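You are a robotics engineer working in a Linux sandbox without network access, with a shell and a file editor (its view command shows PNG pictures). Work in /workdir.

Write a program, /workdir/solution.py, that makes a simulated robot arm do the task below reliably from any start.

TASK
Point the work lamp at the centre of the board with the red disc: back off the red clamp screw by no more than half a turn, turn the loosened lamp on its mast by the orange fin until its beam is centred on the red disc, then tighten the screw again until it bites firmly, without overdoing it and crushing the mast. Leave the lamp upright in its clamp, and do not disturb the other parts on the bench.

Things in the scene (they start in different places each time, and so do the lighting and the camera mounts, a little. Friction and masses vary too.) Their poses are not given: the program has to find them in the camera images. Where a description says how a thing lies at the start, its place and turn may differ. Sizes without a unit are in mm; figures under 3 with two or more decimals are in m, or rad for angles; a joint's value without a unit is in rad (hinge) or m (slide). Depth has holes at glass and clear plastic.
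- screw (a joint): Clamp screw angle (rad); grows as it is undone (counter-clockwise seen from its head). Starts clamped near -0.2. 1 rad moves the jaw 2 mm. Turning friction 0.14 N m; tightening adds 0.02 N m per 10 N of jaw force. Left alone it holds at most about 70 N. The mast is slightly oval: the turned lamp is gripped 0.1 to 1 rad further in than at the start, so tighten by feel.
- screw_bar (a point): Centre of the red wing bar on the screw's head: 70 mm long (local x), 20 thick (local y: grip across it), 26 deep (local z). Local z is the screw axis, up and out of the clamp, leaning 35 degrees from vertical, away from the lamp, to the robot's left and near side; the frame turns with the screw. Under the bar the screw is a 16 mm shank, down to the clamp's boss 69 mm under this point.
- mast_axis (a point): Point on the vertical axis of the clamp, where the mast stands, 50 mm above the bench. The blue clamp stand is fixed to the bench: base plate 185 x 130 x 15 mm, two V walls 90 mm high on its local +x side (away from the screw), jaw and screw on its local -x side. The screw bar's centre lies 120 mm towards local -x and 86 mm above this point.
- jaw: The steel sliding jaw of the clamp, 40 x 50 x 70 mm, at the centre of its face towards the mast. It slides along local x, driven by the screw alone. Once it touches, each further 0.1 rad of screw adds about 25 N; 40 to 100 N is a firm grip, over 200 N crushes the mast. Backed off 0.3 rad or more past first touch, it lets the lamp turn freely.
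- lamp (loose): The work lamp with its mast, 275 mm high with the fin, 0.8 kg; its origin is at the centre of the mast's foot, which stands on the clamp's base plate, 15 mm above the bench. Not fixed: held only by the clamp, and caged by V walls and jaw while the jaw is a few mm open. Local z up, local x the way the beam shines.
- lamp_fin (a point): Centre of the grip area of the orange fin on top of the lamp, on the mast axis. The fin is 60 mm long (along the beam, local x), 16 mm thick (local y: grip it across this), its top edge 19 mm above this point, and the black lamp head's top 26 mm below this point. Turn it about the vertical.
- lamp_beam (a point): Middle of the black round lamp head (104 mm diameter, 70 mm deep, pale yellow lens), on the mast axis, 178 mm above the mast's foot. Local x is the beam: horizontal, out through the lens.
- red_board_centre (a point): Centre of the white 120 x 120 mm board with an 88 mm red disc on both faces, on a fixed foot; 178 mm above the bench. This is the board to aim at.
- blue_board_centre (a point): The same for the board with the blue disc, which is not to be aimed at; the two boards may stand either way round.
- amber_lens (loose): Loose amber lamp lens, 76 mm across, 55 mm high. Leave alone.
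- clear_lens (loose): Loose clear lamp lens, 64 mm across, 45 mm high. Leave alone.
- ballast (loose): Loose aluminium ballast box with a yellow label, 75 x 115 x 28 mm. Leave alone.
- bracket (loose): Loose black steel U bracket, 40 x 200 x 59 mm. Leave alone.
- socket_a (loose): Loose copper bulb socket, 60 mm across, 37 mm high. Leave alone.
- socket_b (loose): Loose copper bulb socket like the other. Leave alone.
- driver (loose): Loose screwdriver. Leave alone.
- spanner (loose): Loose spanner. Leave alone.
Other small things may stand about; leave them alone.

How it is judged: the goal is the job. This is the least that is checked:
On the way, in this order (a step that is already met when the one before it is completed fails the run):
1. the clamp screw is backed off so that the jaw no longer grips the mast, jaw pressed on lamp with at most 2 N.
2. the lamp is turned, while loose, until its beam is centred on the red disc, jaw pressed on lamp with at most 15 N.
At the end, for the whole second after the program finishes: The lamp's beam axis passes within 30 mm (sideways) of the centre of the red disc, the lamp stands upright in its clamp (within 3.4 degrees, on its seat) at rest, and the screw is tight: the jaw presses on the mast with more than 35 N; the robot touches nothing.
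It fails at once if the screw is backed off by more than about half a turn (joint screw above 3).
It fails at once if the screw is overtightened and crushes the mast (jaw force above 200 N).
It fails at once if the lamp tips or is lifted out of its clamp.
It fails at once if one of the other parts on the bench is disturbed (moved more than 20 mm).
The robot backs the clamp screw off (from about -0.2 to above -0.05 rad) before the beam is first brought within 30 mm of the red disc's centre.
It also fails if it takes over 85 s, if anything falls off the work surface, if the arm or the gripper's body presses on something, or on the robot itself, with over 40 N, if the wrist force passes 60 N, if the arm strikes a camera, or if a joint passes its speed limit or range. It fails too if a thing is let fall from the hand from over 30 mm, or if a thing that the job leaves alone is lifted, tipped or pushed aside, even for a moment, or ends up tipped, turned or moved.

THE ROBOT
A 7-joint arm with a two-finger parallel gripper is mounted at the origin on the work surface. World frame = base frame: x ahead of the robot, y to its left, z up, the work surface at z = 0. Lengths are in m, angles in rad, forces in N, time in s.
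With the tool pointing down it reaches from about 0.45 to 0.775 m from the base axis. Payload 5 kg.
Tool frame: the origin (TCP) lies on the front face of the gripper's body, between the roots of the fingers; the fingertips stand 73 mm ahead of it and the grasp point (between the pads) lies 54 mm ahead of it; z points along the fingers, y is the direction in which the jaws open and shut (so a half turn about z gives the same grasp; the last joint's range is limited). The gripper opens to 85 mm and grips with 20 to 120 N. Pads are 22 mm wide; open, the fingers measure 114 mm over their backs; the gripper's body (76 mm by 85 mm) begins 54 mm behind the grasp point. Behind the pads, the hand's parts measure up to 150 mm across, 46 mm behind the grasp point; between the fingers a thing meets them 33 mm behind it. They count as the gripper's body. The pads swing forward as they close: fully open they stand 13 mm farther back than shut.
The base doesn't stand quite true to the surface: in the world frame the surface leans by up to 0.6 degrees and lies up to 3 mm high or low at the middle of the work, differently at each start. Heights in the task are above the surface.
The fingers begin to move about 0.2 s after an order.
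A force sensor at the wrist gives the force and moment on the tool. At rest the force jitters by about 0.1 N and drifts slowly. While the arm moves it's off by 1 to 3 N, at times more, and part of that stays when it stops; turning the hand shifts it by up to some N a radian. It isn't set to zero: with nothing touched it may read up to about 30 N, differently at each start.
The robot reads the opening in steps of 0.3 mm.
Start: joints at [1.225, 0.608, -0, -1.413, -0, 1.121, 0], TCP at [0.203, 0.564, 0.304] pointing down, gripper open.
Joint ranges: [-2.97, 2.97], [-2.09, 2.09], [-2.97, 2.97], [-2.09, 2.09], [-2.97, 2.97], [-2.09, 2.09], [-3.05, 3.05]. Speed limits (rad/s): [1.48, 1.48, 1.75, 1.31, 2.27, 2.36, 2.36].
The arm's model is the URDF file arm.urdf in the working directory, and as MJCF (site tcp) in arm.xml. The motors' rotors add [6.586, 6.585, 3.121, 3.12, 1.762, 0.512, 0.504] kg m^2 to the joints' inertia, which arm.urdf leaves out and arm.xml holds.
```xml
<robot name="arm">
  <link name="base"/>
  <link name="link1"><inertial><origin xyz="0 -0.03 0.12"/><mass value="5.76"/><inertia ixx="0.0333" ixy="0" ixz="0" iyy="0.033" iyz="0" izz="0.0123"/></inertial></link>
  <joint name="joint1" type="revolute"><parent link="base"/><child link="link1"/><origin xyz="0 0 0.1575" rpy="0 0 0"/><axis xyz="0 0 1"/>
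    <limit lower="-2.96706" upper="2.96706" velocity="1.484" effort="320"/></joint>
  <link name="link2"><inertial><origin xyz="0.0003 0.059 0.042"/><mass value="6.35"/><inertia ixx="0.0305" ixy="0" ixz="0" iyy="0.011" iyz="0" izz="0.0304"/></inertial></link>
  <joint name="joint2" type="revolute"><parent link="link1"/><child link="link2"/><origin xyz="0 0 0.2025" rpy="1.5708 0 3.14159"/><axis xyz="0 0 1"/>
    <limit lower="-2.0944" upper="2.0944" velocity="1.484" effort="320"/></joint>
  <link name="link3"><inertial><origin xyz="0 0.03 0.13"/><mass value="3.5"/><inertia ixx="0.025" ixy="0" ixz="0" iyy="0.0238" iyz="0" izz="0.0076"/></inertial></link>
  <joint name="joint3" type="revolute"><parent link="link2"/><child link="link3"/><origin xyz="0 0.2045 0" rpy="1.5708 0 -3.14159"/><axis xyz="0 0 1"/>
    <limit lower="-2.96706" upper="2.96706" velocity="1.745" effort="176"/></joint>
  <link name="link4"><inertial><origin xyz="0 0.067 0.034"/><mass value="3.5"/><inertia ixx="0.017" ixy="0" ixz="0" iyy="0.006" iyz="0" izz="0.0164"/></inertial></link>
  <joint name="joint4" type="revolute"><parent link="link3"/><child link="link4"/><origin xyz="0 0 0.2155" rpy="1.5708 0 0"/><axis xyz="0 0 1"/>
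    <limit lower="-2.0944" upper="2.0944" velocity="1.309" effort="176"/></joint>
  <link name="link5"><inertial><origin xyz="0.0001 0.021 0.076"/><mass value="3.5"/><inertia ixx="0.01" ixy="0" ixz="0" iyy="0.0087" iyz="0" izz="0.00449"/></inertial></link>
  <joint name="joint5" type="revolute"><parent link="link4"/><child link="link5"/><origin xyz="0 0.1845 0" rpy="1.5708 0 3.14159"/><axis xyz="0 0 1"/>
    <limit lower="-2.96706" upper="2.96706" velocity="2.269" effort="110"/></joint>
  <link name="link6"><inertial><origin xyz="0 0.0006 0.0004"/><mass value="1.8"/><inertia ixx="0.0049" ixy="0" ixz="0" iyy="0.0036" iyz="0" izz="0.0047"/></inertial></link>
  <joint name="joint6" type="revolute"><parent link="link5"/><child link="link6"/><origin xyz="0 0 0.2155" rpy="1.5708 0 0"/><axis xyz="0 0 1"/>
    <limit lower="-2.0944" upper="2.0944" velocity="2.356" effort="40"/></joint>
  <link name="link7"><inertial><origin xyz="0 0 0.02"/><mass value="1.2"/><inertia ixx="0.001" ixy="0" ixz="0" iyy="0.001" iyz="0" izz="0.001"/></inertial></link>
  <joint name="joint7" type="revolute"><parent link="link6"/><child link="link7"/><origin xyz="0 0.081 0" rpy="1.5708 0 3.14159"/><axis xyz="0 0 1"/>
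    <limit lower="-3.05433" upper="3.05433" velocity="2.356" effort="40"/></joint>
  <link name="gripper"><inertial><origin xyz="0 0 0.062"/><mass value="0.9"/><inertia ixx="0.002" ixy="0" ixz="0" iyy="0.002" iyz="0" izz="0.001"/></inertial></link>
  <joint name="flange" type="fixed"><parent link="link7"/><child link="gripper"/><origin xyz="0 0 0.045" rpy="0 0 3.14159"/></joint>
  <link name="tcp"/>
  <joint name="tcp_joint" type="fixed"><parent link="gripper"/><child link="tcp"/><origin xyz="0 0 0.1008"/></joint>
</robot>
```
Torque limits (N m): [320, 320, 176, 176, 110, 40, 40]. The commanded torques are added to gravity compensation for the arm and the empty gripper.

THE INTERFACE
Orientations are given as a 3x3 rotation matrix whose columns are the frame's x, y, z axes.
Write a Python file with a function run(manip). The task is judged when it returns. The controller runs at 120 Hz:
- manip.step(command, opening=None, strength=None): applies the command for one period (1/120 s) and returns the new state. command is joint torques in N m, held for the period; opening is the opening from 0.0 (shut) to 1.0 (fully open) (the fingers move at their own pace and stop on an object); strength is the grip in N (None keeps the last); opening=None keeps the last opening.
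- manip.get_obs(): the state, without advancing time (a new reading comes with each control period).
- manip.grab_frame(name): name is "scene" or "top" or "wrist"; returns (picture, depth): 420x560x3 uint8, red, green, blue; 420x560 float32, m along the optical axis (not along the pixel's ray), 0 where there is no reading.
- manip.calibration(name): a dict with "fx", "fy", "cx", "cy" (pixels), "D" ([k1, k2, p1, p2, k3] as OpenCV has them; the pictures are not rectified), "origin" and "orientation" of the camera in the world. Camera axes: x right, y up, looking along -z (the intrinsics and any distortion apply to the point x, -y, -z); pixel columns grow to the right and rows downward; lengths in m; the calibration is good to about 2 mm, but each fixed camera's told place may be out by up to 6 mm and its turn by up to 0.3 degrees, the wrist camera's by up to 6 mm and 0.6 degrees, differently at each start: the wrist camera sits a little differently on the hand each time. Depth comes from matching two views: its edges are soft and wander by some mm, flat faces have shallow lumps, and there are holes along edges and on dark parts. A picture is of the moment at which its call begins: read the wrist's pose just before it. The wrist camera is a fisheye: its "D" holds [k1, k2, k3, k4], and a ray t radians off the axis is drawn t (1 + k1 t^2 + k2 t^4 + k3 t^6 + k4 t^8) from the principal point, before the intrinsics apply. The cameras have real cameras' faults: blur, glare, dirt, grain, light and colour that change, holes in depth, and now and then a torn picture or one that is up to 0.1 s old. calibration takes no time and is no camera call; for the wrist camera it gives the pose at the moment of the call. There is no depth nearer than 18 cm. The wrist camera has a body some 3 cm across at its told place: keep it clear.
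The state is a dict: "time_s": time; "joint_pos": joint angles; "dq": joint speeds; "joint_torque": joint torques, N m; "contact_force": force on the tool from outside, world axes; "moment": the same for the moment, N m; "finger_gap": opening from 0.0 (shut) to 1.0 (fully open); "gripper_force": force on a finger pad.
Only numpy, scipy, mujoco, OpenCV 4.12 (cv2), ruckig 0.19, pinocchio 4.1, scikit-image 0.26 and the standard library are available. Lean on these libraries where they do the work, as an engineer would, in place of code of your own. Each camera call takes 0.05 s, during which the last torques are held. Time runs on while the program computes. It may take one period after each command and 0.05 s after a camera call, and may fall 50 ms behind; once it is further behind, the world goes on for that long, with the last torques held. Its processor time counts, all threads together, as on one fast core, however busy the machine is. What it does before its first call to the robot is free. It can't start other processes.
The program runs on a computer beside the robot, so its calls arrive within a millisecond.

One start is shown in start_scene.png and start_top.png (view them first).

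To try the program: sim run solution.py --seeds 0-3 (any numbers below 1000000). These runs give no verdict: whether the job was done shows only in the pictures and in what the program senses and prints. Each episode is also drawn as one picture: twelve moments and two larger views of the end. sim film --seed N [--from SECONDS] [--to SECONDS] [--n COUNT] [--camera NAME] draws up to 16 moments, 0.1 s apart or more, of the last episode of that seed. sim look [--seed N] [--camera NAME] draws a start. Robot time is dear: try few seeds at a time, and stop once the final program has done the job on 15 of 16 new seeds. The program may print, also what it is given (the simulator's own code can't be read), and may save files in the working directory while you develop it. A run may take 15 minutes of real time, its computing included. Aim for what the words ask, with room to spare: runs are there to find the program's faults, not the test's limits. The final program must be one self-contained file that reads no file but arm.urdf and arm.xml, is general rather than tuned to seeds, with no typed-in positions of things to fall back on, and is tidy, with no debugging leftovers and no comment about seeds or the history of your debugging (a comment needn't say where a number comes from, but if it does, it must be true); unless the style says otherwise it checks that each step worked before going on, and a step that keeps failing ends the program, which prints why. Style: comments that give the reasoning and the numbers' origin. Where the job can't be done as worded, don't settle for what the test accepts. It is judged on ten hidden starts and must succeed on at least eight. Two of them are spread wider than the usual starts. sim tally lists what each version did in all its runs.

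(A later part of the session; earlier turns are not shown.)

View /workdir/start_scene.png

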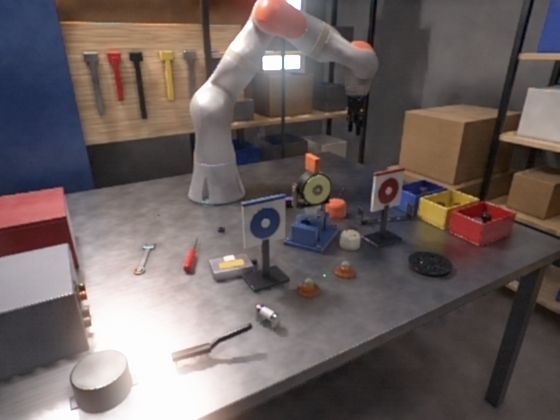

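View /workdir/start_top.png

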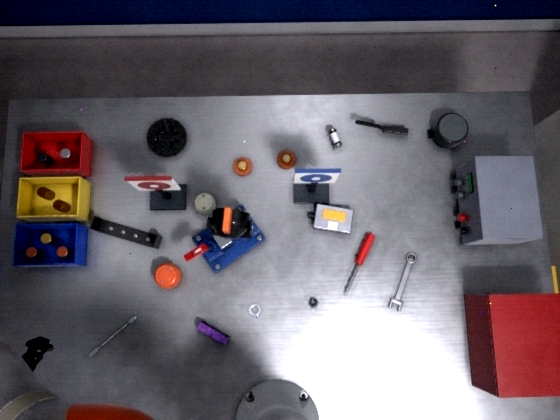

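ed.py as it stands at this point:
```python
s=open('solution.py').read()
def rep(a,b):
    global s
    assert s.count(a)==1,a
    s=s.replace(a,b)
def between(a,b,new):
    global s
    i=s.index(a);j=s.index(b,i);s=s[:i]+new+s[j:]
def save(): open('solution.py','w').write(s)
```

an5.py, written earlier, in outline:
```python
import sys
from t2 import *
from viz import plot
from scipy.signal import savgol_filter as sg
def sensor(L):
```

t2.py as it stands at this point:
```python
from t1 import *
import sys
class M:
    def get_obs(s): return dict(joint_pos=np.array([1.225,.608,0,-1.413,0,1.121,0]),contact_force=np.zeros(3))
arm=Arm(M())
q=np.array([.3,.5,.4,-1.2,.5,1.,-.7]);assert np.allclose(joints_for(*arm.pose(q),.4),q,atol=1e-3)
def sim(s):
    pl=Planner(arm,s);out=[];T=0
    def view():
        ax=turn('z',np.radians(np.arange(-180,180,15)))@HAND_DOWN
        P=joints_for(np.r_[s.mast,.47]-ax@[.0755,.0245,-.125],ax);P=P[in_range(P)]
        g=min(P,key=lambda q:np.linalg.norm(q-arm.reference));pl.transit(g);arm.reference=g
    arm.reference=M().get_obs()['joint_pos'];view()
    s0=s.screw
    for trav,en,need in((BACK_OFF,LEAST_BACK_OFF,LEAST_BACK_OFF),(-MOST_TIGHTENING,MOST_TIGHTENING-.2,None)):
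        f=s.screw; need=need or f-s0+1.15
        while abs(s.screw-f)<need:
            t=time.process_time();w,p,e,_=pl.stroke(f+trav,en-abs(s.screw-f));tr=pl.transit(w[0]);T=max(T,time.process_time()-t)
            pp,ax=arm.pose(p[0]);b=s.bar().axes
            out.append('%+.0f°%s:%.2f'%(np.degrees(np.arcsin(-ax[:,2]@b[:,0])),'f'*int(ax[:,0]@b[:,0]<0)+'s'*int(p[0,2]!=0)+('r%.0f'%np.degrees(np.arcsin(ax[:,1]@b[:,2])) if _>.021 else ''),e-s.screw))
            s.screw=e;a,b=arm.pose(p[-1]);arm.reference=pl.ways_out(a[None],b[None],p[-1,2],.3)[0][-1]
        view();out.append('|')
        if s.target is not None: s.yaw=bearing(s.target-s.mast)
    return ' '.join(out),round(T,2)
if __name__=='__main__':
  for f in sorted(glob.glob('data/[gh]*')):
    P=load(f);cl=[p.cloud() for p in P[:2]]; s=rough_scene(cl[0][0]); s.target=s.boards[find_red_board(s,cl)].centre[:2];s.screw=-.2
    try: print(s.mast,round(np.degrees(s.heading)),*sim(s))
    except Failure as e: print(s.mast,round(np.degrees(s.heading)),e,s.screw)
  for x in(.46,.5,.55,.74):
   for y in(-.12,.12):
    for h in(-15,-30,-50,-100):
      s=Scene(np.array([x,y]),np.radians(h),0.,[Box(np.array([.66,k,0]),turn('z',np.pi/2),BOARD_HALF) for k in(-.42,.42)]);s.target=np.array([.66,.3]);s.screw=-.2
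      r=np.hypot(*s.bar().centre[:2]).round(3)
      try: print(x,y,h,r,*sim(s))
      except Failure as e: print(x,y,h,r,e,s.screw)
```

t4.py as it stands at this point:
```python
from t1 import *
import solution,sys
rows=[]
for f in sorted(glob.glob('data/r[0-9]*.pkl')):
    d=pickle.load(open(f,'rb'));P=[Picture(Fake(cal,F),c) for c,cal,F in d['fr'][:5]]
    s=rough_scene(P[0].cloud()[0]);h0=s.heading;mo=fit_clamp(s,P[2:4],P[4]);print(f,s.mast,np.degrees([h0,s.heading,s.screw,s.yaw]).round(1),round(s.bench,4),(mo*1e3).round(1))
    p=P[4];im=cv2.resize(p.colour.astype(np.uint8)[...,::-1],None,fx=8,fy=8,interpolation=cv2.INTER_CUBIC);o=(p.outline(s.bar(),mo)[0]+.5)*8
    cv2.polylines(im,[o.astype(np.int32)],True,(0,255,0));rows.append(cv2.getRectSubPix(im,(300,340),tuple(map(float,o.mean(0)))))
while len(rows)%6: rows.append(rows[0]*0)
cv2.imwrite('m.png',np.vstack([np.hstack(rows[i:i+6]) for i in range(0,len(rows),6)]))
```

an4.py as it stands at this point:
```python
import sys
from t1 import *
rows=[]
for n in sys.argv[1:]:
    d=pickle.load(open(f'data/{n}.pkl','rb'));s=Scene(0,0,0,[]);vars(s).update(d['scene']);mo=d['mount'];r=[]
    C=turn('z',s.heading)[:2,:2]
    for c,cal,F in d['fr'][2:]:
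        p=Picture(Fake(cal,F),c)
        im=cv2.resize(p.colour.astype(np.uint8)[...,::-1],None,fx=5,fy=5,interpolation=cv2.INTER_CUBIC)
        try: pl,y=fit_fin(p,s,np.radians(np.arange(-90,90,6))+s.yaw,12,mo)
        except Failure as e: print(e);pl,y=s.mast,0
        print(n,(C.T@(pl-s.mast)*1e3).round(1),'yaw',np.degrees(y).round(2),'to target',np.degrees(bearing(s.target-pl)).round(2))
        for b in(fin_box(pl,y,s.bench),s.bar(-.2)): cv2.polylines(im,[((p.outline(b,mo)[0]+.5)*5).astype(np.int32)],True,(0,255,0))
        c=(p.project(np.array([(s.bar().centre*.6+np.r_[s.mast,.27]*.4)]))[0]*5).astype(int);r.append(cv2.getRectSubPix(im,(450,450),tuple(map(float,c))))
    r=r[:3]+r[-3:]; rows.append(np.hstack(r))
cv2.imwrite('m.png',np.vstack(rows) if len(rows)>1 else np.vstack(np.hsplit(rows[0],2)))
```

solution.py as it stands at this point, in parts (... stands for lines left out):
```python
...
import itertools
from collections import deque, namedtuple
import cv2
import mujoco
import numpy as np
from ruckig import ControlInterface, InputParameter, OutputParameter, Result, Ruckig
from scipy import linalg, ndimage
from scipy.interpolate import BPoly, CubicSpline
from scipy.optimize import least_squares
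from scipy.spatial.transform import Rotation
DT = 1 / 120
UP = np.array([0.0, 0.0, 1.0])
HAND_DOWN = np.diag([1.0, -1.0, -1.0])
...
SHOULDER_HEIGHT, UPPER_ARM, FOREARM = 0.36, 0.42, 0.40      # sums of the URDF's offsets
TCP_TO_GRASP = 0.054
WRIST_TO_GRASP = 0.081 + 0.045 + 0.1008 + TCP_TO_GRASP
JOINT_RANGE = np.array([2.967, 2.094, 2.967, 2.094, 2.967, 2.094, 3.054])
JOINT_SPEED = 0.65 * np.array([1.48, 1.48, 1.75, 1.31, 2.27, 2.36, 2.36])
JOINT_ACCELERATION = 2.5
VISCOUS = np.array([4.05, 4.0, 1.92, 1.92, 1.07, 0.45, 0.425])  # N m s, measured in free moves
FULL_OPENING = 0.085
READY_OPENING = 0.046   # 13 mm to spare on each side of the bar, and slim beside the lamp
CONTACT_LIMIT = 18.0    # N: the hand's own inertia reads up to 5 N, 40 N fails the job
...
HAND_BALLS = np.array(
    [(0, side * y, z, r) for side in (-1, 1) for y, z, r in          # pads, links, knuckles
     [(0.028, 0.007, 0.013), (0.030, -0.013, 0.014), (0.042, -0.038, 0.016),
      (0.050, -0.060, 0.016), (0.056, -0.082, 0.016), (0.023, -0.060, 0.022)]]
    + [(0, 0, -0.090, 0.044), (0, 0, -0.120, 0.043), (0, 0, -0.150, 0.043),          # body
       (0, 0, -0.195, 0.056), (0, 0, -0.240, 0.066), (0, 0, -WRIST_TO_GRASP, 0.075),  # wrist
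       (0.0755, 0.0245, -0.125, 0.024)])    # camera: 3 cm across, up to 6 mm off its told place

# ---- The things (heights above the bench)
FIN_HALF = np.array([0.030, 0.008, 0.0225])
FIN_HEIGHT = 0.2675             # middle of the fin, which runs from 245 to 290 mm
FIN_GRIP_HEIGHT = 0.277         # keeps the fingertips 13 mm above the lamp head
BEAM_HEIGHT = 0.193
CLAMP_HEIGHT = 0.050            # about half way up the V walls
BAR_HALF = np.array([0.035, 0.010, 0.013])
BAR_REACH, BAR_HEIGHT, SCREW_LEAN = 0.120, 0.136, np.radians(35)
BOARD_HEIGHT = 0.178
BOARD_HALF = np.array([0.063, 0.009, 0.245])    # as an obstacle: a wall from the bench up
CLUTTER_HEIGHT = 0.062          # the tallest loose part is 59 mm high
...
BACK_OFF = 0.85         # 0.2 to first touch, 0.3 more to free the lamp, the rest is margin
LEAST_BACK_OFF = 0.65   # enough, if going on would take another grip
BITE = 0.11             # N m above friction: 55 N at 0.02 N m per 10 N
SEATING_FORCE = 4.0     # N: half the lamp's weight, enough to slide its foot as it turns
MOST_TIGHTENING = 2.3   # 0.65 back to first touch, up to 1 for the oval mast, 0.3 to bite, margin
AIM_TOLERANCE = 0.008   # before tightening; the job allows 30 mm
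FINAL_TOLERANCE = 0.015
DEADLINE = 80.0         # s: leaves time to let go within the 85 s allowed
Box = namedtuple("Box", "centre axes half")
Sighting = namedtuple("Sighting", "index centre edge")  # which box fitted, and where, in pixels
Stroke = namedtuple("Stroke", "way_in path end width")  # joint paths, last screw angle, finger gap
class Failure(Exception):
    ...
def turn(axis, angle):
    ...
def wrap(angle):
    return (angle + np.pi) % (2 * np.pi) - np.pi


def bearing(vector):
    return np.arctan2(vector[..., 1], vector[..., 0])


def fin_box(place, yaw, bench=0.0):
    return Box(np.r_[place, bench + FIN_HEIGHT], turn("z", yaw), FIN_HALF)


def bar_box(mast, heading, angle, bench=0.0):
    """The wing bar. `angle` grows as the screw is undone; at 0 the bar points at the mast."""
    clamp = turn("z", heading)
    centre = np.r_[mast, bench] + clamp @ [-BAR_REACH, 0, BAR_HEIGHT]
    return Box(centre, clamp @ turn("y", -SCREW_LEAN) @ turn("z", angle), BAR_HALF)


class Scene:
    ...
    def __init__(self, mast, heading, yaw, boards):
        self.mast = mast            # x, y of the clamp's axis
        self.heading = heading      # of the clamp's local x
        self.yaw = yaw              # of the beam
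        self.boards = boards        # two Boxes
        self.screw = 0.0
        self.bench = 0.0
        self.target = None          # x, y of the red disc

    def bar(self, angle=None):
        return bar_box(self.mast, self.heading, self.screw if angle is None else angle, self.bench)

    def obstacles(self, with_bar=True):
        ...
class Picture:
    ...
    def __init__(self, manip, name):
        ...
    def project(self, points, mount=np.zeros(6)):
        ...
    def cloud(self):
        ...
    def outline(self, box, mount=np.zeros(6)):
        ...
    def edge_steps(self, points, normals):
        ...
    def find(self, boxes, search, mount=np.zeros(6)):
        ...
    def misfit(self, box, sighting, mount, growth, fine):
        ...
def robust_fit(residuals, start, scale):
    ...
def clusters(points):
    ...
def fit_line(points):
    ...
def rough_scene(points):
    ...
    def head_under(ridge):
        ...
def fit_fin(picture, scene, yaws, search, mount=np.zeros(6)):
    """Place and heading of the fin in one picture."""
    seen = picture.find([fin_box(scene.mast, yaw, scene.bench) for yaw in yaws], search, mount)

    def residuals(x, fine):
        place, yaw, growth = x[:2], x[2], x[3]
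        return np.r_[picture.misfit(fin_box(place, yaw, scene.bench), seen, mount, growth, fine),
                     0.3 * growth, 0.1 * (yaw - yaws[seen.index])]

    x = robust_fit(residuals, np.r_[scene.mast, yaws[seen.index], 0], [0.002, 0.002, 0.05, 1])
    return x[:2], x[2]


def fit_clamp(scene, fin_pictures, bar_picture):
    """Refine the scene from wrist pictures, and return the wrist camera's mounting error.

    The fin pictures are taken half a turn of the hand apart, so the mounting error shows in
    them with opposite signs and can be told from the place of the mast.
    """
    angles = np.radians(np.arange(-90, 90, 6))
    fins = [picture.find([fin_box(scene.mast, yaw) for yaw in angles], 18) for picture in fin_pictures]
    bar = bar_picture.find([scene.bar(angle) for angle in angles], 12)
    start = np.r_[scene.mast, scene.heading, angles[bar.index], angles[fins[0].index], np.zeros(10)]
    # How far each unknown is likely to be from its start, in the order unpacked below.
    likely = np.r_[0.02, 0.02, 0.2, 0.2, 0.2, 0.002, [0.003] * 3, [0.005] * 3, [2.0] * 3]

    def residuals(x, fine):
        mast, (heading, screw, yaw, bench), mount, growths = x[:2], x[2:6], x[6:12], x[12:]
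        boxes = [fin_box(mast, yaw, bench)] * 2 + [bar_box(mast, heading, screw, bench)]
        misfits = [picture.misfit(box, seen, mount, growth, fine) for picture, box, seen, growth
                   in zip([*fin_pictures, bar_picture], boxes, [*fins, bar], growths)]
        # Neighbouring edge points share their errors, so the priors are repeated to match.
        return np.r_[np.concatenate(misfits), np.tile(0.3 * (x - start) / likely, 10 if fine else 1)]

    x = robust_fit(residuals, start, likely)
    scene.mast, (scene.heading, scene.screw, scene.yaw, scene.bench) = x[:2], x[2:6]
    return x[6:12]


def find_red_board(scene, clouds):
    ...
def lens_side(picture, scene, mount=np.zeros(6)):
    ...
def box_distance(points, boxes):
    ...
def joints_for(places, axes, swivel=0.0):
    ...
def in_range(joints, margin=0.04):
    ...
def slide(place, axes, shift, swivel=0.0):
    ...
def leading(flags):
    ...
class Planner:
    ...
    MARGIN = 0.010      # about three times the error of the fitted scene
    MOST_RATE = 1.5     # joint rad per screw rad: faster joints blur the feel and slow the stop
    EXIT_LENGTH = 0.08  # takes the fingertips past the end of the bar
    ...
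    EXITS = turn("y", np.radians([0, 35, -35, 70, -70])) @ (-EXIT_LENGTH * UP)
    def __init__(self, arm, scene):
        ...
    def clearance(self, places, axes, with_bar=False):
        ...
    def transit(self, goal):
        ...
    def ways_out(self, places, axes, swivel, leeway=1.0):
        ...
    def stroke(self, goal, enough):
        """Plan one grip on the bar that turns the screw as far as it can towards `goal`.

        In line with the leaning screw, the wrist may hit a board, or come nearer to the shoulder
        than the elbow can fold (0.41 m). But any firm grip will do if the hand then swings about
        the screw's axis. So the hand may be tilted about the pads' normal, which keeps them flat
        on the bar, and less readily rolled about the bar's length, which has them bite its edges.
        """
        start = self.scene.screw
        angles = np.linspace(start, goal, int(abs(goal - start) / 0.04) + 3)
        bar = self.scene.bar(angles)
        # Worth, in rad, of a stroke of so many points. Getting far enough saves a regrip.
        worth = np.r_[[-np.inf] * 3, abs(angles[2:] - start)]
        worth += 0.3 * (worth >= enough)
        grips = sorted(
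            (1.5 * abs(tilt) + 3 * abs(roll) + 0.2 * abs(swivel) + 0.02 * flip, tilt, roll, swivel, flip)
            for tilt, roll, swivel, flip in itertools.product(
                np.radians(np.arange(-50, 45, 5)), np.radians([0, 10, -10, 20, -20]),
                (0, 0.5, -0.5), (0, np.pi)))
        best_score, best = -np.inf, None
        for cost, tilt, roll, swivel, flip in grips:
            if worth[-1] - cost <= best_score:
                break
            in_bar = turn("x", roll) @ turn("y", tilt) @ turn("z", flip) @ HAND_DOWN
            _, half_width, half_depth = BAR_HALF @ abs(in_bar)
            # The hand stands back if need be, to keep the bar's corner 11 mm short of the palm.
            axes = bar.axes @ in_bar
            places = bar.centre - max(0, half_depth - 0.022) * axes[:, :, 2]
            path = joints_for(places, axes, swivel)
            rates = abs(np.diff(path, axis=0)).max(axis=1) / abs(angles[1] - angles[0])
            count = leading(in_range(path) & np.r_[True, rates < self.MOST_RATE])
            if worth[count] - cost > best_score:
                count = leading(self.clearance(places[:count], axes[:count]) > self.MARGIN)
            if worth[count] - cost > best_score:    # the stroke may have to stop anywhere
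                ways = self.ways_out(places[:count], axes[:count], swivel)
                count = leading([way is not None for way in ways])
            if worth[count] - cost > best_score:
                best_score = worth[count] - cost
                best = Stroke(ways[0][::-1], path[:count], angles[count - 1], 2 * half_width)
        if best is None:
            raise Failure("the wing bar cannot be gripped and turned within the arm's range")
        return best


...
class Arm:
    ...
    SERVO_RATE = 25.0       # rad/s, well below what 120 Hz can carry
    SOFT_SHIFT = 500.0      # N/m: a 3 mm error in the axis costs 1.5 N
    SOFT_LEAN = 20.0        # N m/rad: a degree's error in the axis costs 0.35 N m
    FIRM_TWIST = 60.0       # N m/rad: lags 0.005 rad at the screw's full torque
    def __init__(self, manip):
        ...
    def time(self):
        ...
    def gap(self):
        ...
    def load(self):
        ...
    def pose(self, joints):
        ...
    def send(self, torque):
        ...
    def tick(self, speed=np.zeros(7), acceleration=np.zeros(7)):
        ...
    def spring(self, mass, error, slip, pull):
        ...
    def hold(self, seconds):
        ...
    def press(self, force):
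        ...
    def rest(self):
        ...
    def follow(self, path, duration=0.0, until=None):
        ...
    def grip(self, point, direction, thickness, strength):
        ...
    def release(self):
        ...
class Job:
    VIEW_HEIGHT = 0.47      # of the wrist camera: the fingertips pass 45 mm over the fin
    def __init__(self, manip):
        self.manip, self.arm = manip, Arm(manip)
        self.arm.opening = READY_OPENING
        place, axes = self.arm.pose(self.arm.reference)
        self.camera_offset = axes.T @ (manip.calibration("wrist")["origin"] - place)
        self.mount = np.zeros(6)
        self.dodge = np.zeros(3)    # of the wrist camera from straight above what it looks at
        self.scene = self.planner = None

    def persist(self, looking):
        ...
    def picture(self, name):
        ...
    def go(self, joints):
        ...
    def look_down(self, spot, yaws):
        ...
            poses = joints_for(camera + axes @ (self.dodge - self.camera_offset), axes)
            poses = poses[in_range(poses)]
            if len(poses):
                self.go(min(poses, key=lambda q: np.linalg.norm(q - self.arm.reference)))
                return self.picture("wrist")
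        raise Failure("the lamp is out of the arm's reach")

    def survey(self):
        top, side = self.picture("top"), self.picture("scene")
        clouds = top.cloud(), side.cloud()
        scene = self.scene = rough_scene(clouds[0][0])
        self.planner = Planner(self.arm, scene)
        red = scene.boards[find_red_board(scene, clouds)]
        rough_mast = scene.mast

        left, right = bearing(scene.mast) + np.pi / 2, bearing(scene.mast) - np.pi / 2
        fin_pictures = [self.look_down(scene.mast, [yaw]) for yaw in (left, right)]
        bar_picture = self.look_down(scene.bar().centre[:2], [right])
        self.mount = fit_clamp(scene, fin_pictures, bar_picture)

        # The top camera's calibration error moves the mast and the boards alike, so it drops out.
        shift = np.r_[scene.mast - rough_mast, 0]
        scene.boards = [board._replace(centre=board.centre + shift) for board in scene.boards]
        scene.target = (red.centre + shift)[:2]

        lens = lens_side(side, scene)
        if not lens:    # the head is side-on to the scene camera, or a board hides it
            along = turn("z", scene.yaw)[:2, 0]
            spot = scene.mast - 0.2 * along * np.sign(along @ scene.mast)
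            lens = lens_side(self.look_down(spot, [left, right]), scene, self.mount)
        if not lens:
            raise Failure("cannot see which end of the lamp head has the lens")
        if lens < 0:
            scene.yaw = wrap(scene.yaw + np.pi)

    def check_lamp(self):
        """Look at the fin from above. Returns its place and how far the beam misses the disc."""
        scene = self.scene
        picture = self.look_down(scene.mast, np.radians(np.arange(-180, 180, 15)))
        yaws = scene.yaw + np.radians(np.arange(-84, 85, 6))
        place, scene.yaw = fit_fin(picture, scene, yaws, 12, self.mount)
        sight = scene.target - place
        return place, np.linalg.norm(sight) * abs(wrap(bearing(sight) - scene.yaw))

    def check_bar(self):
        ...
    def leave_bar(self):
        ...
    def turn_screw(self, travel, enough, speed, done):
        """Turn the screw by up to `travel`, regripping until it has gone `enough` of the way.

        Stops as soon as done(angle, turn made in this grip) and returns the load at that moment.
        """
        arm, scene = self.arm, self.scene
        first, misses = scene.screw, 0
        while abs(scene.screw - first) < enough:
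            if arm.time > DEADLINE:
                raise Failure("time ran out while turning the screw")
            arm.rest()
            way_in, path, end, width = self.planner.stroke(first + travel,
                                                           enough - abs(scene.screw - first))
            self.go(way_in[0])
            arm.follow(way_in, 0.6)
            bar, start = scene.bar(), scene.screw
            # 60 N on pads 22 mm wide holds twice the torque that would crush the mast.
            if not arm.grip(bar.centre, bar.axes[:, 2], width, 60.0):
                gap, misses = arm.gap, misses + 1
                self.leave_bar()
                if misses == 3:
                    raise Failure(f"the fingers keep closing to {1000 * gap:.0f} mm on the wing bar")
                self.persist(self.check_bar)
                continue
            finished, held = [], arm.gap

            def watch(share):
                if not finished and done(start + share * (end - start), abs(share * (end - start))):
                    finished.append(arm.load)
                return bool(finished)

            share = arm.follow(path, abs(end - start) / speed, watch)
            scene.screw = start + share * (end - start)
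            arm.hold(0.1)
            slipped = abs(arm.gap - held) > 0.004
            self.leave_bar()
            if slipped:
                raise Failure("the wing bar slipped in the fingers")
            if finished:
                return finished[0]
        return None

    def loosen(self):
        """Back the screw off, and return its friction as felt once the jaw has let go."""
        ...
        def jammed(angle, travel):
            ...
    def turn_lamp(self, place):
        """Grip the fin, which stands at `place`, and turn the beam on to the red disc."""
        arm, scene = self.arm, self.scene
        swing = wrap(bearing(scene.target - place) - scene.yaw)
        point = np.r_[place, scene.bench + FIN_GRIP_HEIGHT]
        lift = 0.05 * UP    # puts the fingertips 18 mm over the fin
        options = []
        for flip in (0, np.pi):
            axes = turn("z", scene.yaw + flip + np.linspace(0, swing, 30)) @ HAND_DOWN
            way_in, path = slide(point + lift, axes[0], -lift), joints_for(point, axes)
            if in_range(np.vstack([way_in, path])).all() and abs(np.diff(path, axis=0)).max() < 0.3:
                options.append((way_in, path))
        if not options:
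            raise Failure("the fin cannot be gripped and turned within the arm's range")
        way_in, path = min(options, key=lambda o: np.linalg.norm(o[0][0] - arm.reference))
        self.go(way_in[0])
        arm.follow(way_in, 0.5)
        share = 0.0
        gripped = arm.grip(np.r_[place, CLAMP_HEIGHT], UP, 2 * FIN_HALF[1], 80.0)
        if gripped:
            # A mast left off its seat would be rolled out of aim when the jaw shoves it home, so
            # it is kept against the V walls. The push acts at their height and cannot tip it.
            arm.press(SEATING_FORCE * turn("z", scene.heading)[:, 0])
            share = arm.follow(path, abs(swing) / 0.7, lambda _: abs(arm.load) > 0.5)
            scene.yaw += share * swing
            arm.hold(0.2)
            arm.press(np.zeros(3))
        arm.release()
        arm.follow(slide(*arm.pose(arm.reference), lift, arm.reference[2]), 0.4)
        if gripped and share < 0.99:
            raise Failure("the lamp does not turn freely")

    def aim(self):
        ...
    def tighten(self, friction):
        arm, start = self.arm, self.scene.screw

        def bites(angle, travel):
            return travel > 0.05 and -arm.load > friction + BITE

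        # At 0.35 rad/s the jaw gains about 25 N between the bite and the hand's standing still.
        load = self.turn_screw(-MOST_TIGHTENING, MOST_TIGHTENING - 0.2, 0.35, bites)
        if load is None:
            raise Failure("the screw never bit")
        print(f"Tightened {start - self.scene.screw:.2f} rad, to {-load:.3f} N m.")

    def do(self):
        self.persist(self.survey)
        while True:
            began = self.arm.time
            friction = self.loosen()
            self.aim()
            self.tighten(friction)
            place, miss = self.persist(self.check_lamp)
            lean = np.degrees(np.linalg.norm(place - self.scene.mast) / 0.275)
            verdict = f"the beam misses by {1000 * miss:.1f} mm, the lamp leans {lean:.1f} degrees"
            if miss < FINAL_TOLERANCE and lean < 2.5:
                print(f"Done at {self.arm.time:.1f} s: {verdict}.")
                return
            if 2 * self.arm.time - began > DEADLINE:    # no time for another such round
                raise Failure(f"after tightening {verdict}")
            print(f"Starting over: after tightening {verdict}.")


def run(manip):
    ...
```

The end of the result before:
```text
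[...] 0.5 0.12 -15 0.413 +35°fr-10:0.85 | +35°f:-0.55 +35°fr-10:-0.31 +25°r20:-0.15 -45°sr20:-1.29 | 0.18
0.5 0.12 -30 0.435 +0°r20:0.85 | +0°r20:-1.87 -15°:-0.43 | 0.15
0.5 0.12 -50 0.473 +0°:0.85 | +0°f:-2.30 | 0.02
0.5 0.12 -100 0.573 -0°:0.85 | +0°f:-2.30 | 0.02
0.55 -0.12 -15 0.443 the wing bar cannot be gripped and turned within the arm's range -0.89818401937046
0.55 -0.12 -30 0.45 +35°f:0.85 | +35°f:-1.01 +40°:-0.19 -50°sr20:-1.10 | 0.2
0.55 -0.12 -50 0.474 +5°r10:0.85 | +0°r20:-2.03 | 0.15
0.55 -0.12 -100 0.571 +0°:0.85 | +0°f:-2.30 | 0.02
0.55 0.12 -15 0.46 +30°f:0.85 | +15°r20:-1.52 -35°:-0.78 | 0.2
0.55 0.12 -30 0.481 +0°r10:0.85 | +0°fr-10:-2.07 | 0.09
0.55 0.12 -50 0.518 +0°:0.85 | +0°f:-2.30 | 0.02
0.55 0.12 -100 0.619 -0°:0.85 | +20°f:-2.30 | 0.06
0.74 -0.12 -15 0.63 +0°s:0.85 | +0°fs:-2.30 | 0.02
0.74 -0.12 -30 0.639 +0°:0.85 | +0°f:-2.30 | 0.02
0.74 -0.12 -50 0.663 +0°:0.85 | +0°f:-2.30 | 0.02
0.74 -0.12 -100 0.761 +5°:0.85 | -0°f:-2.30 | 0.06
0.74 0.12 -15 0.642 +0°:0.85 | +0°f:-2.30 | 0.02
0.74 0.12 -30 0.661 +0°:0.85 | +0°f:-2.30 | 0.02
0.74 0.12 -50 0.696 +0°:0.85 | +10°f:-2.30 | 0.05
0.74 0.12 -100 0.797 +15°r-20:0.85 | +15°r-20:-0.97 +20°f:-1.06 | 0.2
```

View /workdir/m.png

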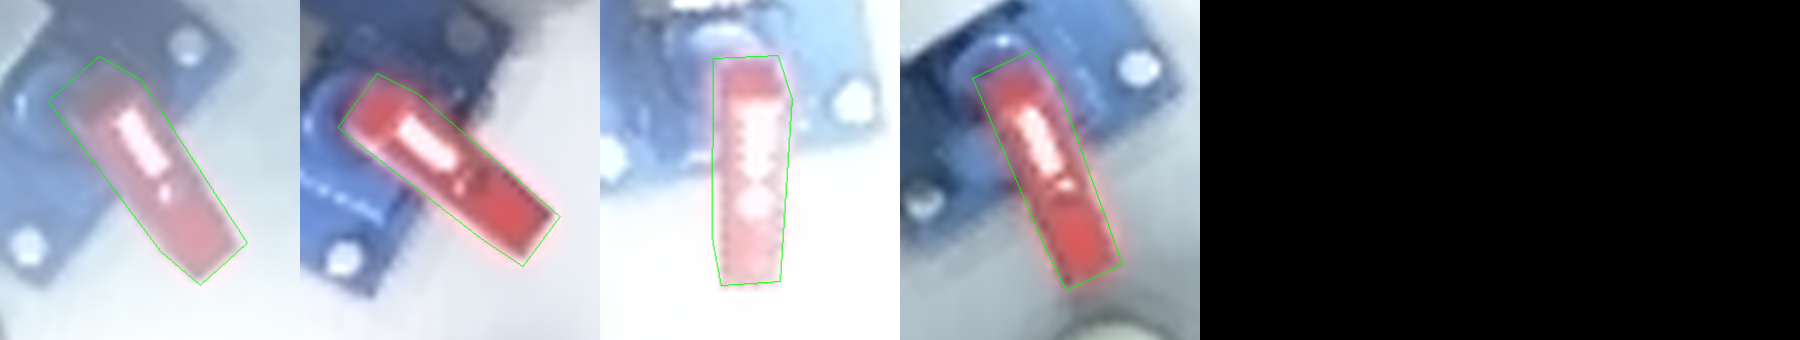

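```bash
cd /workdir; python3 - <<'E'
from ed import *
import ed
rep("def fin_box(place, yaw, bench=0.0):\n    return Box(np.r_[place, bench + FIN_HEIGHT]","def fin_box(place, yaw):\n    return Box(np.r_[place, FIN_HEIGHT]")
rep("def bar_box(mast, heading, angle, bench=0.0)","def bar_box(mast, heading, angle)")
rep("np.r_[mast, bench] + clamp","np.r_[mast, 0] + clamp")
rep("        self.bench = 0.0\n","")
rep("else angle, self.bench)","else angle)")
ed.s=ed.s.replace(", scene.bench)",")").replace("scene.bench + ","")
rep("np.zeros(10)]","np.zeros(9)]")
rep("0.2, 0.2, 0.2, 0.002, [0.003] * 3","0.2, 0.2, 0.2, [0.003] * 3")
rep("mast, (heading, screw, yaw, bench), mount, growths = x[:2], x[2:6], x[6:12], x[12:]","mast, (heading, screw, yaw), mount, growths = x[:2], x[2:5], x[5:11], x[11:]")
rep("[fin_box(mast, yaw, bench)] * 2 + [bar_box(mast, heading, screw, bench)]","[fin_box(mast, yaw)] * 2 + [bar_box(mast, heading, screw)]")
rep("= x[:2], x[2:6]\n    return x[6:12]","= x[:2], x[2:5]\n    return x[5:11]")
rep("# ---- The things (heights above the bench)","# ---- The things. The bench is within about 4 mm of z = 0, which every grip has room for.")
between("    def survey(self):","    def check_lamp",'''    def find_parts(self):
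        """Lay out the scene from the fixed cameras, while the arm is still out of their way."""
        top, self.side_picture = self.picture("top"), self.picture("scene")
        clouds = top.cloud(), self.side_picture.cloud()
        self.scene = rough_scene(clouds[0][0])
        self.scene.red = find_red_board(self.scene, clouds)
        self.planner = Planner(self.arm, self.scene)

    def measure_clamp(self):
        scene = self.scene
        rough_mast = scene.mast
        left, right = bearing(scene.mast) + np.pi / 2, bearing(scene.mast) - np.pi / 2
        fin_pictures = [self.look_down(scene.mast, [yaw]) for yaw in (left, right)]
        bar_picture = self.look_down(scene.bar().centre[:2], [right])
        self.mount = fit_clamp(scene, fin_pictures, bar_picture)
        # The top camera's calibration error moves the mast and the boards alike, so it drops out.
        shift = np.r_[scene.mast - rough_mast, 0]
        scene.boards = [board._replace(centre=board.centre + shift) for board in scene.boards]

    def find_lens(self):
        """The fin gives the beam's line; the lens tells which way along it the lamp shines."""
        scene = self.scene
        side = lens_side(self.side_picture, scene)
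        if not side:    # the head is side-on to the scene camera, or a board hides it
            along = turn("z", scene.yaw)[:2, 0]
            spot = scene.mast - 0.2 * along * np.sign(along @ scene.mast)
            yaws = bearing(spot - scene.mast) + np.radians([-90, -60, 60, 90])
            side = lens_side(self.look_down(spot, yaws), scene, self.mount)
        if not side:
            raise Failure("cannot see which end of the lamp head has the lens")
        if side < 0:
            scene.yaw = wrap(scene.yaw + np.pi)

''')
rep("        self.persist(self.survey)\n","        for looking in (self.find_parts, self.measure_clamp, self.find_lens):\n            self.persist(looking)\n")
rep("self.scene = self.planner = None","self.scene = self.planner = self.side_picture = None")
rep("        self.target = None          # x, y of the red disc\n",'''        self.red = None             # which of the boards has the red disc

    @property
    def target(self):
        return self.boards[self.red].centre[:2]
''')
rep("            count = leading(in_range(path) & np.r_[True, rates","            # A rolled hand was seen to give way by up to 2 degrees, so it keeps further off the limits.\n            count = leading(in_range(path, 0.055 if roll else 0.04) & np.r_[True, rates")
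rep("""            if finished:
                return finished[0]
""","""            if finished:
                return finished[0]
            misses += abs(scene.screw - start) < 0.04
            if misses >= 3:
                raise Failure("the arm keeps meeting a joint limit on the wing bar")
""")
rep("if misses == 3:","if misses >= 3:")
rep("""            raise Failure("the screw never bit")
""","""            raise Failure("the screw never bit")
        if start - self.scene.screw < LEAST_BACK_OFF - 0.2:
            raise Failure("the screw jammed before the jaw could have reached the mast")
""")
save()
E
sed -i 's/s.target=s.boards\[find_red_board(s,cl)\].centre\[:2\]/s.red=find_red_board(s,cl)/; s/s.target=np.array(\[.66,.3\])/s.red=1/' t2.py; sed -i 's/,s.bench)/)/g; s/round(s.bench,4),//' an4.py t4.py tail.py; sed -i 's/Job.survey/Job.find_lens/' tail.py
cat > t5.py <<'E'
from t2 import *
from multiprocessing import Pool
def one(a):
    k,w=a;r=np.random.default_rng(k);m=np.array([.59,0])+w*r.uniform(-1,1,2)*[.125,.11];h=np.radians(-57+w*r.uniform(-32,32))
    s=Scene(m,h,r.uniform(-.5,.5),[Box(np.array([.72,k,0]),turn('z',np.pi/2),BOARD_HALF) for k in(-.3,.38)]);s.red=k%2;s.screw=-.2
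    try: o=sim(s)[0];return o.count(':'),m.round(2),round(np.degrees(h)),np.hypot(*s.bar().centre[:2]).round(3),o
    except Failure as e: return 0,m.round(2),round(np.degrees(h)),np.hypot(*s.bar().centre[:2]).round(3),str(e)[:30]+' %.2f'%s.screw
if __name__=='__main__':
  for w in(1,1.3):
    R=Pool(4).map(one,[(k,w) for k in range(200)]);print(w,np.bincount([r[0] for r in R]))
    for r in R:
        if r[0]==0 or r[0]>4: print(*r)
E
OMP_NUM_THREADS=1 python3 t5.py
```

```text
1 [  3   0 173  20   2   1   1]
0 [ 0.49 -0.06] -38 0.392 the wing bar cannot be gripped -0.17
5 [ 0.51 -0.02] -32 0.41 +40°fr-10:0.85 | +40°f:-0.74 +40°fr-10:-0.19 +30°r20:-0.11 -45°sr20:-1.25 |
6 [ 0.47 -0.09] -48 0.39 +30°r20:0.85 | +40°f:-0.55 +35°fr-10:-0.08 +40°fr-10:-0.12 +30°fr-20:-0.12 -45°sr20:-1.44 |
0 [0.47 0.02] -33 0.378 the wing bar cannot be gripped -0.20
0 [ 0.47 -0.09] -39 0.38 the wing bar cannot be gripped -0.20
1.3 [ 10   0 157  23   3   4   1   2]
7 [ 0.51 -0.06] -31 0.41 +40°fr-10:0.85 | +40°f:-0.74 +40°fr-10:-0.19 +30°r20:-0.08 +35°r20:-0.11 +40°r20:-0.11 -45°fr-20:-1.06 |
0 [ 0.46 -0.08] -32 0.354 the wing bar cannot be gripped -0.20
0 [ 0.54 -0.01] -21 0.426 the wing bar cannot be gripped -0.55
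0 [ 0.49 -0.03] -24 0.377 the wing bar cannot be gripped -0.29
5 [0.51 0.01] -35 0.419 +10°r20:0.74 | +30°:-0.35 +35°f:-0.16 +10°r20:-0.31 -30°fr-20:-1.29 |
5 [ 0.5 -0.1] -43 0.41 +25°r20:0.85 | +35°f:-0.55 +35°r10:-0.23 +25°r20:-0.19 -45°sr20:-1.33 |
5 [0.73 0.1 ] -93 0.772 +20°r-10:0.67 | +20°r-10:-0.90 +25°f:-0.61 +30°s:-0.27 +35°:-0.18 |
7 [0.48 0.02] -30 0.385 +35°fr-20:0.85 | +40°f:-0.51 +40°fr-10:-0.19 +30°fr-20:-0.08 +35°fr-20:-0.11 +40°r20:-0.08 -50°sr20:-1.33 |
5 [0.48 0.11] -19 0.398 +30°fr-20:0.85 | +40°f:-0.62 +40°fr-10:-0.16 +30°r20:-0.15 -50°sr20:-1.37 |
0 [ 0.55 -0.08] -24 0.444 the wing bar cannot be gripped -0.67
6 [0.67 0.14] -98 0.732 +30°:0.11 +30°r-10:0.44 +30°fr20:0.30 | +30°fsr20:-0.66 +25°sr-10:-0.74 +25°s:-0.90 |
0 [ 0.43 -0.11] -45 0.351 the wing bar cannot be gripped -0.20
0 [ 0.45 -0.08] -45 0.366 the wing bar cannot be gripped -0.20
0 [ 0.52 -0.13] -31 0.418 the wing bar cannot be gripped -0.78
0 [0.43 0.02] -25 0.333 the wing bar cannot be gripped -0.20
0 [0.46 0.06] -29 0.374 the wing bar cannot be gripped -0.20
0 [ 0.44 -0.12] -33 0.343 the wing bar cannot be gripped -0.20
```

```bash
cd /workdir; cat > an7.py <<'E'
from an5 import *
pl=[];sm=lambda x,n=24:ndimage.uniform_filter1d(x,n,axis=0)
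for n in sys.argv[1:]:
    L=pickle.load(open(f'data/{n}.pkl','rb'))['log'];S=list(strokes(L))
    if not S: continue
    c=lambda j:np.concatenate([s[j] for s in S])
    Q=np.array([l[0]['joint_pos'] for l in L]);print(n,'limit margin %.3f'%(JOINT_RANGE-abs(Q)).min(),'peak obs %.2f sensor %.2f'%(sm(c(2)).min(),sm(c(3)).min()))
    pl.append(plot([(n,np.c_[sm(c(2)),sm(c(3))])],w=600,h=260))
while len(pl)%3: pl.append(pl[0]*0)
cv2.imwrite('m2.png',np.vstack([np.hstack(pl[i:i+3]) for i in range(0,len(pl),3)]))
E
cat > go.sh <<'E'
cat solution.py tail.py > dev.py; sim run dev.py --seeds $1 > o.txt; grep -v 'printed:\|drawn' o.txt | sed 's/peaks (.*): //'; python3 an7.py $(grep -o 'log r.*' o.txt | cut -c5-)
E
sh go.sh 0,26-30
```

View /workdir/m2.png

```text
seed 0: ran (43.13 s, 0.69 s of it while the program computed)
  {'wrist_N': 5.32, 'joint_speed': 0.65}
      t=8.0 [ 0.6409 -0.093 ] [-86.5  -9.9 -31.3] [ -1.8   1.8 -14.4   4.9  -1.5  -0.4] [ 0.596 -0.272]
      t=8.6 stroke width 0.020 tilt 5 flip 0 sw 0.0 from -0.17 to 0.64
    Backed off 0.81 rad; friction 0.151 N m.
    Lamp turned; the beam misses the disc's centre by 0.4 mm.
      t=28.5 stroke width 0.020 tilt 5 flip 0 sw -0.5 from 0.64 to -1.00
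    Tightened 1.57 rad, to 0.262 N m.
    Done at 41.3 s: the beam misses by 0.5 mm, the lamp leans 0.6 degrees.
      log r640_-92
seed 26: ran (62.29 s, 1.03 s of it while the program computed)
  {'wrist_N': 9.95, 'joint_speed': 0.65}
      t=8.1 [ 0.5206 -0.0174] [-32.4 -11.8  15. ] [ 0.1 -2.8 -5.7  2.3  0.3  0.4] [ 0.712 -0.16 ]
      t=8.7 stroke width 0.024 tilt 35 flip 1 sw 0.0 from -0.21 to 0.64
    Backed off 0.85 rad; friction 0.150 N m.
    Lamp turned; the beam misses the disc's centre by 2.1 mm.
      t=31.3 stroke width 0.020 tilt 40 flip 1 sw 0.0 from 0.64 to -0.17
      t=41.4 stroke width 0.028 tilt 20 flip 0 sw 0.0 from -0.17 to -0.33
      t=49.9 stroke width 0.028 tilt -45 flip 0 sw -0.5 from -0.33 to -1.66
    Tightened 1.45 rad, to 0.260 N m.
    Done at 60.5 s: the beam misses by 4.9 mm, the lamp leans 0.3 degrees.
      log r520_-17
seed 27: ran (13.94 s, 0.42 s of it while the program computed)
  {'wrist_N': 3.17, 'joint_speed': 0.65}
    Looking again: cannot see which end of the lamp head has the lens.
    Looking again: cannot see which end of the lamp head has the lens.
    Stopped: cannot see which end of the lamp head has the lens.
      log rfail1323
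seed 28: ran (46.88 s, 0.88 s of it while the program computed)
  {'wrist_N': 6.21, 'joint_speed': 0.65}
      t=7.8 [0.7014 0.0158] [-71.7 -12.2 -14.3] [ 1.4  3.8 -2.6 -1.2  1.4  0.7] [ 0.641 -0.205]
      t=8.4 stroke width 0.024 tilt 15 flip 0 sw 0.0 from -0.21 to 0.64
    Backed off 0.85 rad; friction 0.151 N m.
    Lamp turned; the beam misses the disc's centre by 0.8 mm.
      t=29.1 stroke width 0.020 tilt 40 flip 1 sw -0.5 from 0.64 to -0.96
    Tightened 1.60 rad, to 0.265 N m.
    Done at 45.1 s: the beam misses by 1.7 mm, the lamp leans 0.1 degrees.
      log r701_15
seed 29: ran (42.88 s, 0.51 s of it while the program computed)
  {'wrist_N': 7.06, 'joint_speed': 0.65}
      t=8.1 [ 0.5395 -0.0448] [-60.9 -12.6 -10.9] [-0.6 -2.4 -2.2  0.4  0.8  0.5] [0.62  0.146]
      t=8.6 stroke width 0.020 tilt 0 flip 0 sw 0.0 from -0.22 to 0.63
    Backed off 0.85 rad; friction 0.152 N m.
    Lamp turned; the beam misses the disc's centre by 0.9 mm.
      t=28.7 stroke width 0.020 tilt 0 flip 1 sw 0.0 from 0.63 to -1.67
    Tightened 1.64 rad, to 0.263 N m.
    Done at 41.1 s: the beam misses by 3.8 mm, the lamp leans 0.2 degrees.
      log r539_-44
seed 30: ran (42.41 s, 0.48 s of it while the program computed)
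  {'wrist_N': 7.01, 'joint_speed': 0.65}
      t=8.0 [ 0.5908 -0.0707] [-58.3 -10.8 -11.2] [-0.9 -1.1 -7.2 -2.   2.3  0.9] [ 0.689 -0.2  ]
      t=8.6 stroke width 0.020 tilt 0 flip 0 sw 0.0 from -0.19 to 0.66
    Backed off 0.85 rad; friction 0.151 N m.
    Lamp turned; the beam misses the disc's centre by 1.3 mm.
      t=27.8 stroke width 0.020 tilt 0 flip 1 sw 0.0 from 0.66 to -1.64
    Tightened 1.47 rad, to 0.261 N m.
    Done at 40.7 s: the beam misses by 0.1 mm, the lamp leans 0.1 degrees.
      log r590_-70
6 run
r640_-92 limit margin 0.248 peak obs -0.34 sensor -0.30
r520_-17 limit margin 0.041 peak obs -0.35 sensor -0.26
r701_15 limit margin 0.215 peak obs -0.27 sensor -0.21
r539_-44 limit margin 0.113 peak obs -0.33 sensor -0.31
r590_-70 limit margin 0.169 peak obs -0.33 sensor -0.31
```

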